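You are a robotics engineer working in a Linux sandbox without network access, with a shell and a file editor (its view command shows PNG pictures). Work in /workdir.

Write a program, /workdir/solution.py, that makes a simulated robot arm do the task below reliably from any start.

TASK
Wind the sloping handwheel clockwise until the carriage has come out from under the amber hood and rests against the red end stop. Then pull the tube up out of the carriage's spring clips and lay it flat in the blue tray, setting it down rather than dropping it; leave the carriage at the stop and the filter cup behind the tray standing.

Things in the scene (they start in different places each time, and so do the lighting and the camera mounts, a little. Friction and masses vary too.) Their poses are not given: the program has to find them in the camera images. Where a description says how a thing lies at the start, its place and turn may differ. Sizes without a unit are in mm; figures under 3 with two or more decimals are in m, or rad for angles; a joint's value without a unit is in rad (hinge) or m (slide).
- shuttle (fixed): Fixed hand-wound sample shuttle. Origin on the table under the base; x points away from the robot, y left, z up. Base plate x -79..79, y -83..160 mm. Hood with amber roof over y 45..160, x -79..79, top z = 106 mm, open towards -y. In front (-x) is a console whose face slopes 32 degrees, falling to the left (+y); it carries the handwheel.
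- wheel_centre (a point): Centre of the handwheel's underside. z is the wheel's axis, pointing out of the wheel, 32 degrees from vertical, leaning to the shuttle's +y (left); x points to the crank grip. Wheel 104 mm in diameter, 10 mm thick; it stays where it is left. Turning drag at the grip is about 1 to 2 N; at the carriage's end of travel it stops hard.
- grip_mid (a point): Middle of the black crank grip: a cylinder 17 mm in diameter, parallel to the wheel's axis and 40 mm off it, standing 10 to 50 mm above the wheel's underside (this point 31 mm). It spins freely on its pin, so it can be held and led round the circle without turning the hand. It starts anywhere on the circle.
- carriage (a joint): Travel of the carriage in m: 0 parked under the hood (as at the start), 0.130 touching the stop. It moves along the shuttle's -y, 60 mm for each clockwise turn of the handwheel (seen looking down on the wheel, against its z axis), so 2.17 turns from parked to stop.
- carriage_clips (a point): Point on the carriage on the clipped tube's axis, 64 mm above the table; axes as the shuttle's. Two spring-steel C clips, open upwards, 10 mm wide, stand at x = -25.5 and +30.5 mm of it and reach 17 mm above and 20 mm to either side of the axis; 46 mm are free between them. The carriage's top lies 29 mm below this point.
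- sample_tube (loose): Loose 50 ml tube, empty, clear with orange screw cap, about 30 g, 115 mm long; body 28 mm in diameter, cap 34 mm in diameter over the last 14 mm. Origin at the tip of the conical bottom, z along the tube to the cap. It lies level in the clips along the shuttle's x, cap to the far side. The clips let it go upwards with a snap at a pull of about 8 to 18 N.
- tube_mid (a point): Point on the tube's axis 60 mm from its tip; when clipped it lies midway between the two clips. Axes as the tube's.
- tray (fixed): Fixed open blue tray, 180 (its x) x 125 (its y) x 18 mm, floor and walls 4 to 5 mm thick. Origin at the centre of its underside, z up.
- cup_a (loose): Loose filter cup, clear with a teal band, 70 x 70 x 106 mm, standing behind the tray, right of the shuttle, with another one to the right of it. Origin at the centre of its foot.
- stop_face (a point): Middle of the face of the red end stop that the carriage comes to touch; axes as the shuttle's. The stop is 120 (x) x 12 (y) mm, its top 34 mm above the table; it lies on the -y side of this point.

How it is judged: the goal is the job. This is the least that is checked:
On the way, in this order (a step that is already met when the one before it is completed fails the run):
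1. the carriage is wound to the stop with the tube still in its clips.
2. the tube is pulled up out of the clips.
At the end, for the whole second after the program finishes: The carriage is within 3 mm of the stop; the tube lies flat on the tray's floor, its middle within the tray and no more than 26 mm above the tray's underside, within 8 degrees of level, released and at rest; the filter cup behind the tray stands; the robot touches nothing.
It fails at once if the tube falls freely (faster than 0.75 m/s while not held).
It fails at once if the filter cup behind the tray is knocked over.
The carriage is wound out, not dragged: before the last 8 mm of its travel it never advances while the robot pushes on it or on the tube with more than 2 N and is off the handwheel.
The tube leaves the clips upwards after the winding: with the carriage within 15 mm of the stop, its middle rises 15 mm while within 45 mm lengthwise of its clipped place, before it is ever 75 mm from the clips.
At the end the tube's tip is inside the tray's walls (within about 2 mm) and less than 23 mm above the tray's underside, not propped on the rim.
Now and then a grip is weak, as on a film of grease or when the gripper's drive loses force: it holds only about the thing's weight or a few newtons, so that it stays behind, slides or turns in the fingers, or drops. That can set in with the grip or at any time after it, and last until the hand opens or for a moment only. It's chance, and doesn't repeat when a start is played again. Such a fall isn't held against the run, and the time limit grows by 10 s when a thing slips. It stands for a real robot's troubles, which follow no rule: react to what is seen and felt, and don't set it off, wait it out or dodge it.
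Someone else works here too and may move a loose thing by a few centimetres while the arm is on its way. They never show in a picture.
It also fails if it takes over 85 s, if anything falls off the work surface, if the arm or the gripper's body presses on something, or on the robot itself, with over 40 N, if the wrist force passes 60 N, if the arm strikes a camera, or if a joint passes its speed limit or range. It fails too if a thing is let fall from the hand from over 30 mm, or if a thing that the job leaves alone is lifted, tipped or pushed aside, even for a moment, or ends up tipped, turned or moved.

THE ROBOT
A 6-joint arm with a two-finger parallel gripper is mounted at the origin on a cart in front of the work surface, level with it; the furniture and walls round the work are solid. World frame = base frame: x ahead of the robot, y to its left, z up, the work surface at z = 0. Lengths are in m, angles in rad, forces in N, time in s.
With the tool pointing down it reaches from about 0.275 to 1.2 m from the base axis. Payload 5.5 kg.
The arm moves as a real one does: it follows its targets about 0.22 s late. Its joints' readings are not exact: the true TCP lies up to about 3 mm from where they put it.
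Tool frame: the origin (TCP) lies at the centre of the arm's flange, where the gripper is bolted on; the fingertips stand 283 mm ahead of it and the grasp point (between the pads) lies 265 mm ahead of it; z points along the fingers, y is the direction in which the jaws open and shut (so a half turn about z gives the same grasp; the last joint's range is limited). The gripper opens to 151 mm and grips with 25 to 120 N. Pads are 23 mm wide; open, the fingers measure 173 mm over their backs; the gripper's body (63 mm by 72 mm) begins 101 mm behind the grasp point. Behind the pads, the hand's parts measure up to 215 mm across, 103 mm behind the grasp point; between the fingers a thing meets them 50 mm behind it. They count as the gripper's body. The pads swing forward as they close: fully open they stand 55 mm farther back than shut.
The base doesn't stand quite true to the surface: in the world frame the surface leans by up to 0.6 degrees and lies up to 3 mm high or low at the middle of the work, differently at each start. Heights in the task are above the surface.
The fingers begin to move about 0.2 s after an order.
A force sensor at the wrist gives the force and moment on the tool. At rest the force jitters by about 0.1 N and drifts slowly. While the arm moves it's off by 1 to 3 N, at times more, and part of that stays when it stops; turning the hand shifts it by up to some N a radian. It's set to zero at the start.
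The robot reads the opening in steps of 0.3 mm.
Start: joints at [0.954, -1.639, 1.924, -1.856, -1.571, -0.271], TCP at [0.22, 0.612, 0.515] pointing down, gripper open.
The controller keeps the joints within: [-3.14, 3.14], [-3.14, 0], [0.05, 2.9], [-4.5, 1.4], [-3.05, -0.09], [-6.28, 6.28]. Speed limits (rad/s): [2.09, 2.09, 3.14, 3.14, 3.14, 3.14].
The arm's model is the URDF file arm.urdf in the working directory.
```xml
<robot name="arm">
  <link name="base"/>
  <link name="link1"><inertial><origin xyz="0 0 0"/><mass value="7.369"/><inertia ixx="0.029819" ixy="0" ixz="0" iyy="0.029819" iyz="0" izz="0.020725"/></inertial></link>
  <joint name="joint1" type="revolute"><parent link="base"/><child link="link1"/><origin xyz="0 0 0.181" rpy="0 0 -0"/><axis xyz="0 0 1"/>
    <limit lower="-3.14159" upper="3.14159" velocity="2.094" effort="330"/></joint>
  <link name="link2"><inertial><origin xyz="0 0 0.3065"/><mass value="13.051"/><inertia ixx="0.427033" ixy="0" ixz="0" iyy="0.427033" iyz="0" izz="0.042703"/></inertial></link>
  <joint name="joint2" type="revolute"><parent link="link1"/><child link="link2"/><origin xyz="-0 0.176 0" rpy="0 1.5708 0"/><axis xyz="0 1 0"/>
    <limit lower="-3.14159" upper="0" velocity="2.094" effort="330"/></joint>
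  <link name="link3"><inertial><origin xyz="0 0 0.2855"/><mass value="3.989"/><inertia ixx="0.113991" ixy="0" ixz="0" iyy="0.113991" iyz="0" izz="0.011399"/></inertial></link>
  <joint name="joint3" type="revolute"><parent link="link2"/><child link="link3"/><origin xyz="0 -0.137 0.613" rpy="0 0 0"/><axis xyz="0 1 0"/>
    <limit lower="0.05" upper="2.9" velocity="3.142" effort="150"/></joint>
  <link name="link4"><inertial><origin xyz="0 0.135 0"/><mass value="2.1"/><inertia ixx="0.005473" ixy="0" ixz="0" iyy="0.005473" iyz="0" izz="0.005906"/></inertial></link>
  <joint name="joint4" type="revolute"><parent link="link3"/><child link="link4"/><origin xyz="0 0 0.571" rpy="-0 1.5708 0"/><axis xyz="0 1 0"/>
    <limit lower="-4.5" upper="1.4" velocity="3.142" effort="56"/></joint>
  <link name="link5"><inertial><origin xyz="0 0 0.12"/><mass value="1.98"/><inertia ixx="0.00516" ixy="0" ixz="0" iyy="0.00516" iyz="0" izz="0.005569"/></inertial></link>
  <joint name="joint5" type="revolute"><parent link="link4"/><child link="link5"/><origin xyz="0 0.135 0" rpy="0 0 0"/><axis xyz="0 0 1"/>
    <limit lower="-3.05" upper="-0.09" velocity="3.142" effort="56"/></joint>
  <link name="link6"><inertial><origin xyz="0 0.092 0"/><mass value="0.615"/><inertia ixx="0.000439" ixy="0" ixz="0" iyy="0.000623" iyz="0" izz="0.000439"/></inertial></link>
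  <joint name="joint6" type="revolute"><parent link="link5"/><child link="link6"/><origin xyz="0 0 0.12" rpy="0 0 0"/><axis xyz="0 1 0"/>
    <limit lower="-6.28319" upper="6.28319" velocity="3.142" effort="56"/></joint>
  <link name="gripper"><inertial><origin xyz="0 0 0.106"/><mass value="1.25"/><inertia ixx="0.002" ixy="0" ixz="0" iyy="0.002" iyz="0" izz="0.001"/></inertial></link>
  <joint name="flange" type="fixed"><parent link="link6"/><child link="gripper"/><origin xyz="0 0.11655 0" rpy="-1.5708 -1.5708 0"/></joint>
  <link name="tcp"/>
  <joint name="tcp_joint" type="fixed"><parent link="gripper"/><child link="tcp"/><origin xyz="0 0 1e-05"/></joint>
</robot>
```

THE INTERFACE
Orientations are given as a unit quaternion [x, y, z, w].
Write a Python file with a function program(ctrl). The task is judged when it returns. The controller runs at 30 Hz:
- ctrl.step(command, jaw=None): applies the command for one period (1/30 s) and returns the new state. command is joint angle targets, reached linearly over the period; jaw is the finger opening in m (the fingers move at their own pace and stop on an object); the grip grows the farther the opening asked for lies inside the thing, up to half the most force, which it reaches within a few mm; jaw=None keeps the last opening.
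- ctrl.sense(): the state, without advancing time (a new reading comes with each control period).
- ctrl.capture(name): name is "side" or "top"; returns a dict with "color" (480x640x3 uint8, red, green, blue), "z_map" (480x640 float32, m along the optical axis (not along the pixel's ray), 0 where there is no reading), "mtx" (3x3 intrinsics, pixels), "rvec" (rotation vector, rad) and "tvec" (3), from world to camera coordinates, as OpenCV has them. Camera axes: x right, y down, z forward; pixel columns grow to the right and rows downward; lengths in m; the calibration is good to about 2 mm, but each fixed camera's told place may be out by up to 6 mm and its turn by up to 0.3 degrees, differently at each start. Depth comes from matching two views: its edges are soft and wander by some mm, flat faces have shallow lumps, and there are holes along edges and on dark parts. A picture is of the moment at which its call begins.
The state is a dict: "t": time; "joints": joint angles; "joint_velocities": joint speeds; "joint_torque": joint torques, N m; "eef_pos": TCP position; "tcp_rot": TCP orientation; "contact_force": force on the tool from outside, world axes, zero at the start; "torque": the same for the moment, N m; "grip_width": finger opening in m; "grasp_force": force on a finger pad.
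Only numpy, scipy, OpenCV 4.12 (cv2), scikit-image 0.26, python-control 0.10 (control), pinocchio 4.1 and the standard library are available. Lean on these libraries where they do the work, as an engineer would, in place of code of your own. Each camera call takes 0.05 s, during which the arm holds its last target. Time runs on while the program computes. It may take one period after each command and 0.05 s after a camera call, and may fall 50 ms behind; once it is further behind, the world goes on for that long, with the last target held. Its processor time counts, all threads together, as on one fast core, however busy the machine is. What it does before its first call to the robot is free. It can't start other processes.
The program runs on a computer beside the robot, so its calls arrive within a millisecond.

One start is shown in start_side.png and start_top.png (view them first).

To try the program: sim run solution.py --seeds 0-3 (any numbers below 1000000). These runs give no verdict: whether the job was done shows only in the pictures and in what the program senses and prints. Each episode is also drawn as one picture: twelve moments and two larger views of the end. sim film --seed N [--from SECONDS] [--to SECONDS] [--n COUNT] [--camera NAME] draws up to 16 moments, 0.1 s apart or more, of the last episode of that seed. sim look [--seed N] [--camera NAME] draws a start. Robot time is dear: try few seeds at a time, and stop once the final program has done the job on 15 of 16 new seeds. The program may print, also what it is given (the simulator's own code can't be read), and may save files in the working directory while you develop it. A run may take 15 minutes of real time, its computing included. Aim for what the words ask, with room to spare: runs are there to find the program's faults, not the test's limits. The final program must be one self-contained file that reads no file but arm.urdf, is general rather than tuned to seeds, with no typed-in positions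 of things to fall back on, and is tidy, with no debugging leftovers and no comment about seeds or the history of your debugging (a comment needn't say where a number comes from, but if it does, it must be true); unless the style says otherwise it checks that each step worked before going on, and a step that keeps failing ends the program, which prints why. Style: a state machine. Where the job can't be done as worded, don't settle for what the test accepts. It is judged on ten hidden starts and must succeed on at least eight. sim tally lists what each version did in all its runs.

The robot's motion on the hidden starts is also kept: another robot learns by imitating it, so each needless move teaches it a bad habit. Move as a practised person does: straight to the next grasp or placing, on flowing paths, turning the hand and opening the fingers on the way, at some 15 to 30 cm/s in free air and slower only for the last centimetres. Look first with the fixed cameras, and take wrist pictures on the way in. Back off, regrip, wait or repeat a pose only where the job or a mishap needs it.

View /workdir/start_side.png

View /workdir/start_top.png

```bash
cd /workdir; ls -la; sim --help; sim run --help; sim look --help; sim film --help; nproc; python3 -V
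```

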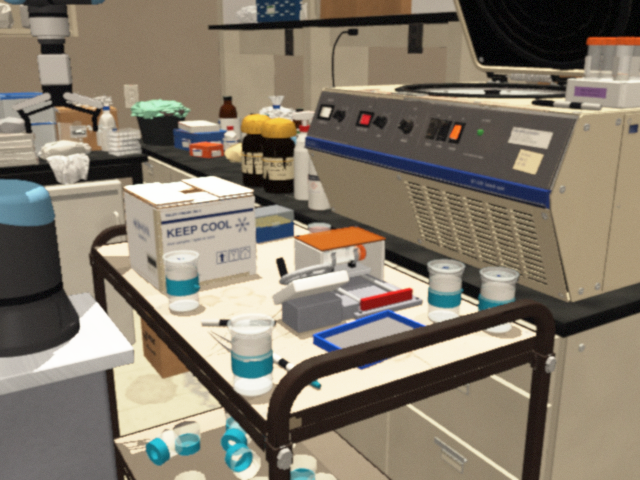

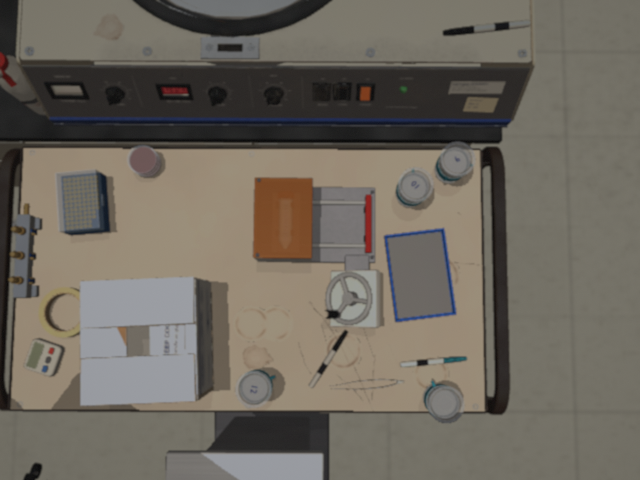

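```text
total 804
drwxr-xr-x  3 agent agent   4096 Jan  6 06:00 .
drwxr-xr-x 23 root  root    4096 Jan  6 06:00 ..
-rw-r--r--  1 agent agent   2861 Jan  1  1970 arm.urdf
drwxr-xr-x  2 agent agent   4096 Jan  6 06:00 pics
-rw-r--r--  1 agent agent 504870 Jan  1  1970 start_side.png
-rw-r--r--  1 agent agent 296499 Jan  1  1970 start_top.png
usage: sim [-h] {run,look,film,tally} ...

positional arguments:
  {run,look,film,tally}

options:
  -h, --help            show this help message and exit
usage: sim run [-h] [--seeds SEEDS] [--film] program

positional arguments:
  program

options:
  -h, --help     show this help message and exit
  --seeds SEEDS
  --film
usage: sim look [-h] [--seed SEED] [--camera CAMERA]

options:
  -h, --help       show this help message and exit
  --seed SEED
  --camera CAMERA
usage: sim film [-h] [--seed SEED] [--from START] [--to STOP] [--n N]
                [--camera CAMERA]

options:
  -h, --help       show this help message and exit
  --seed SEED
  --from START
  --to STOP
  --n N
  --camera CAMERA
4
Python 3.13.15
```

```bash
cd /workdir; mkdir -p dev/data; cat > dev/grab.py <<'E'
import numpy as np, pickle, time, os
def program(ctrl):
    d={'s':ctrl.sense()}
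    for n in ('top','side'):
        d[n]=[ctrl.capture(n) for _ in range(3)]
    k=len(os.listdir('/workdir/dev/data'))
    pickle.dump(d,open('/workdir/dev/data/c%d_%d.pkl'%(k,os.getpid()),'wb'))
    print(d['s']); print({k:v for k,v in d['top'][0].items() if k not in('color','z_map')})
E
time sim run dev/grab.py --seeds 0-5; ls dev/data pics
```

```text
seed 0: ran (1.6 s)
  peaks (forces smoothed over 0.04 s; joint_speed as a share of its limit): {'wrist_N': 0.03, 'joint_speed': 0.0}
  printed:
    {'t': 0.0, 'joints': array([ 0.95399861, -1.63870055,  1.92420267, -1.85629963, -1.57080041,
           -0.27100373]), 'joint_velocities': array([ 4.48392728e-04, -2.70729691e-04, -7.26601750e-04, -9.01754002e-04,
           -1.70926468e-04, -8.52275351e-05]), 'joint_torque': array([ 3.94091305e-02, -4.07950533e+01, -4.70791627e+01, -4.54944809e+00,
           -2.46438613e-02,  1.68525244e-02]), 'eef_pos': array([0.22032659, 0.61153487, 0.51520939]), 'tcp_rot': array([8.18212614e-01, 5.74915748e-01, 1.24277228e-06, 1.72583953e-06]), 'contact_force': array([0., 0., 0.]), 'torque': array([-7.98158269e-05, -1.12303418e-03,  6.79335057e-04]), 'grasp_force': 0.0, 'grip_width': 0.150699}
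    {'mtx': array([[681.577458  ,   0.        , 321.98018786],
           [  0.        , 681.577458  , 241.82917973],
           [  0.        ,   0.        ,   1.        ]]), 'rvec': array([ 2.17162048, -2.16624056,  0.10288568]), 'tvec': array([-0.13675342,  0.57650231,  1.36157516])}
seed 1: ran (1.6 s)
  peaks (forces smoothed over 0.04 s; joint_speed as a share of its limit): {'wrist_N': 0.03, 'joint_speed': 0.0}
  printed:
    {'t': 0.0, 'joints': array([ 0.95400038, -1.63869902,  1.92420017, -1.85630127, -1.57079982,
           -0.27099898]), 'joint_velocities': array([-0.00041588,  0.00016787, -0.00107657,  0.00011267,  0.00103349,
            0.00117623]), 'joint_torque': array([-4.06351210e-01, -4.00447325e+01, -4.72100662e+01, -4.57357015e+00,
            1.23419026e-02,  3.92776888e-02]), 'eef_pos': array([0.22032626, 0.61153643, 0.5152103 ]), 'tcp_rot': array([8.18213474e-01, 5.74914524e-01, 2.37183089e-06, 1.01153616e-06]), 'contact_force': array([0., 0., 0.]), 'torque': array([0.01301661, 0.00867724, 0.0049048 ]), 'grasp_force': 0.0, 'grip_width': 0.150699}
    {'mtx': array([[681.577458  ,   0.        , 321.98018786],
           [  0.        , 681.577458  , 241.82917973],
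           [  0.        ,   0.        ,   1.        ]]), 'rvec': array([ 2.1700215 , -2.21171368,  0.07949254]), 'tvec': array([-0.14253236,  0.545451  ,  1.37094073])}
seed 2: ran (1.6 s)
  peaks (forces smoothed over 0.04 s; joint_speed as a share of its limit): {'wrist_N': 0.03, 'joint_speed': 0.0}
  printed:
    {'t': 0.0, 'joints': array([ 0.95400274, -1.63869881,  1.92420143, -1.85629978, -1.57080191,
           -0.27099767]), 'joint_velocities': array([-0.00044773, -0.00043502,  0.00083667,  0.00049755,  0.00106161,
           -0.00094954]), 'joint_torque': array([ 1.47798062e-01, -4.10729037e+01, -4.70441870e+01, -4.54351223e+00,
           -1.82025200e-02, -3.02677466e-02]), 'eef_pos': array([0.22032475, 0.61153644, 0.51520914]), 'tcp_rot': array([8.18213171e-01, 5.74914956e-01, 1.32318881e-06, 2.49409391e-06]), 'contact_force': array([0., 0., 0.]), 'torque': array([-0.00019982,  0.00189103,  0.00142601]), 'grasp_force': 0.0, 'grip_width': 0.150699}
    {'mtx': array([[681.577458  ,   0.        , 321.98018786],
           [  0.        , 681.577458  , 241.82917973],
           [  0.        ,   0.        ,   1.        ]]), 'rvec': array([ 2.13349942, -2.19836477,  0.09337299]), 'tvec': array([-0.13062125,  0.56480512,  1.38548124])}
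seed 3: ran (1.6 s)
  peaks (forces smoothed over 0.04 s; joint_speed as a share of its limit): {'wrist_N': 0.05, 'joint_speed': 0.0}
  printed:
    {'t': 0.0, 'joints': array([ 0.95400104, -1.63869919,  1.92419971, -1.85630001, -1.57079727,
           -0.27100013]), 'joint_velocities': array([-0.00073196,  0.00060997, -0.00140845,  0.00178417, -0.00189055,
           -0.0003871 ]), 'joint_torque': array([ 5.24858351e-01, -4.12502367e+01, -4.70306620e+01, -4.49175678e+00,
            2.94896114e-02, -6.11500587e-03]), 'eef_pos': array([0.22032557, 0.61153669, 0.51521056]), 'tcp_rot': array([ 8.18212955e-01,  5.74915263e-01,  1.64638627e-06, -8.45053453e-08]), 'contact_force': array([0., 0., 0.]), 'torque': array([-0.01024725,  0.001605  ,  0.00781174]), 'grasp_force': 0.0, 'grip_width': 0.150699}
    {'mtx': array([[681.577458  ,   0.        , 321.98018786],
           [  0.        , 681.577458  , 241.82917973],
           [  0.        ,   0.        ,   1.        ]]), 'rvec': array([ 2.15767057, -2.18533178,  0.09321453]), 'tvec': array([-0.14109948,  0.55748552,  1.37983102])}
seed 4: ran (2.22 s, 0.62 s of it while the program computed)
  peaks (forces smoothed over 0.04 s; joint_speed as a share of its limit): {'wrist_N': 0.03, 'joint_speed': 0.0}
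  printed:
    {'t': 0.0, 'joints': array([ 0.95400068, -1.63869889,  1.92420082, -1.85629835, -1.57079954,
           -0.27100013]), 'joint_velocities': array([ 6.35902798e-05,  1.98778311e-04, -2.04676496e-04, -3.00109344e-04,
           -5.55702607e-04,  3.83362825e-04]), 'joint_torque': array([-3.03831714e-01, -4.01453590e+01, -4.72361652e+01, -4.56302884e+00,
           -5.98198786e-02, -2.31670745e-02]), 'eef_pos': array([0.22032577, 0.61153613, 0.51520943]), 'tcp_rot': array([8.18213057e-01, 5.74915119e-01, 5.82840576e-07, 1.49925134e-06]), 'contact_force': array([0., 0., 0.]), 'torque': array([ 0.00181778, -0.00339986,  0.01590967]), 'grasp_force': 0.0, 'grip_width': 0.150699}
    {'mtx': array([[681.577458  ,   0.        , 321.98018786],
           [  0.        , 681.577458  , 241.82917973],
           [  0.        ,   0.        ,   1.        ]]), 'rvec': array([ 2.14126106, -2.21191774,  0.1134192 ]), 'tvec': array([-0.13862434,  0.58576737,  1.35362827])}
seed 5: ran (1.6 s)
  peaks (forces smoothed over 0.04 s; joint_speed as a share of its limit): {'wrist_N': 0.05, 'joint_speed': 0.0}
  printed:
    {'t': 0.0, 'joints': array([ 0.95400122, -1.63870065,  1.92420041, -1.85630258, -1.57079913,
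           -0.27100235]), 'joint_velocities': array([-8.15105406e-06,  1.04951898e-03, -7.61201273e-04, -1.55402783e-03,
           -2.36857957e-04,  4.89841144e-04]), 'joint_torque': array([ 4.95025460e-02, -4.12017666e+01, -4.70920232e+01, -4.50643251e+00,
           -7.53502187e-02,  1.96767197e-02]), 'eef_pos': array([0.22032541, 0.61153629, 0.51521131]), 'tcp_rot': array([8.18212262e-01, 5.74916250e-01, 3.52688324e-06, 2.32727035e-07]), 'contact_force': array([0., 0., 0.]), 'torque': array([-0.01531132, -0.00538516, -0.00130627]), 'grasp_force': 0.0, 'grip_width': 0.150699}
    {'mtx': array([[681.577458  ,   0.        , 321.98018786],
           [  0.        , 681.577458  , 241.82917973],
           [  0.        ,   0.        ,   1.        ]]), 'rvec': array([ 2.14204164, -2.1857039 ,  0.10932419]), 'tvec': array([-0.13980387,  0.56906058,  1.37801869])}
6 run
dev/data:
c0_930.pkl
c1_931.pkl
c2_932.pkl
c3_929.pkl
c4_964.pkl
c5_967.pkl

pics:

real	0m39.745s
user	0m0.037s
sys	0m0.005s
```

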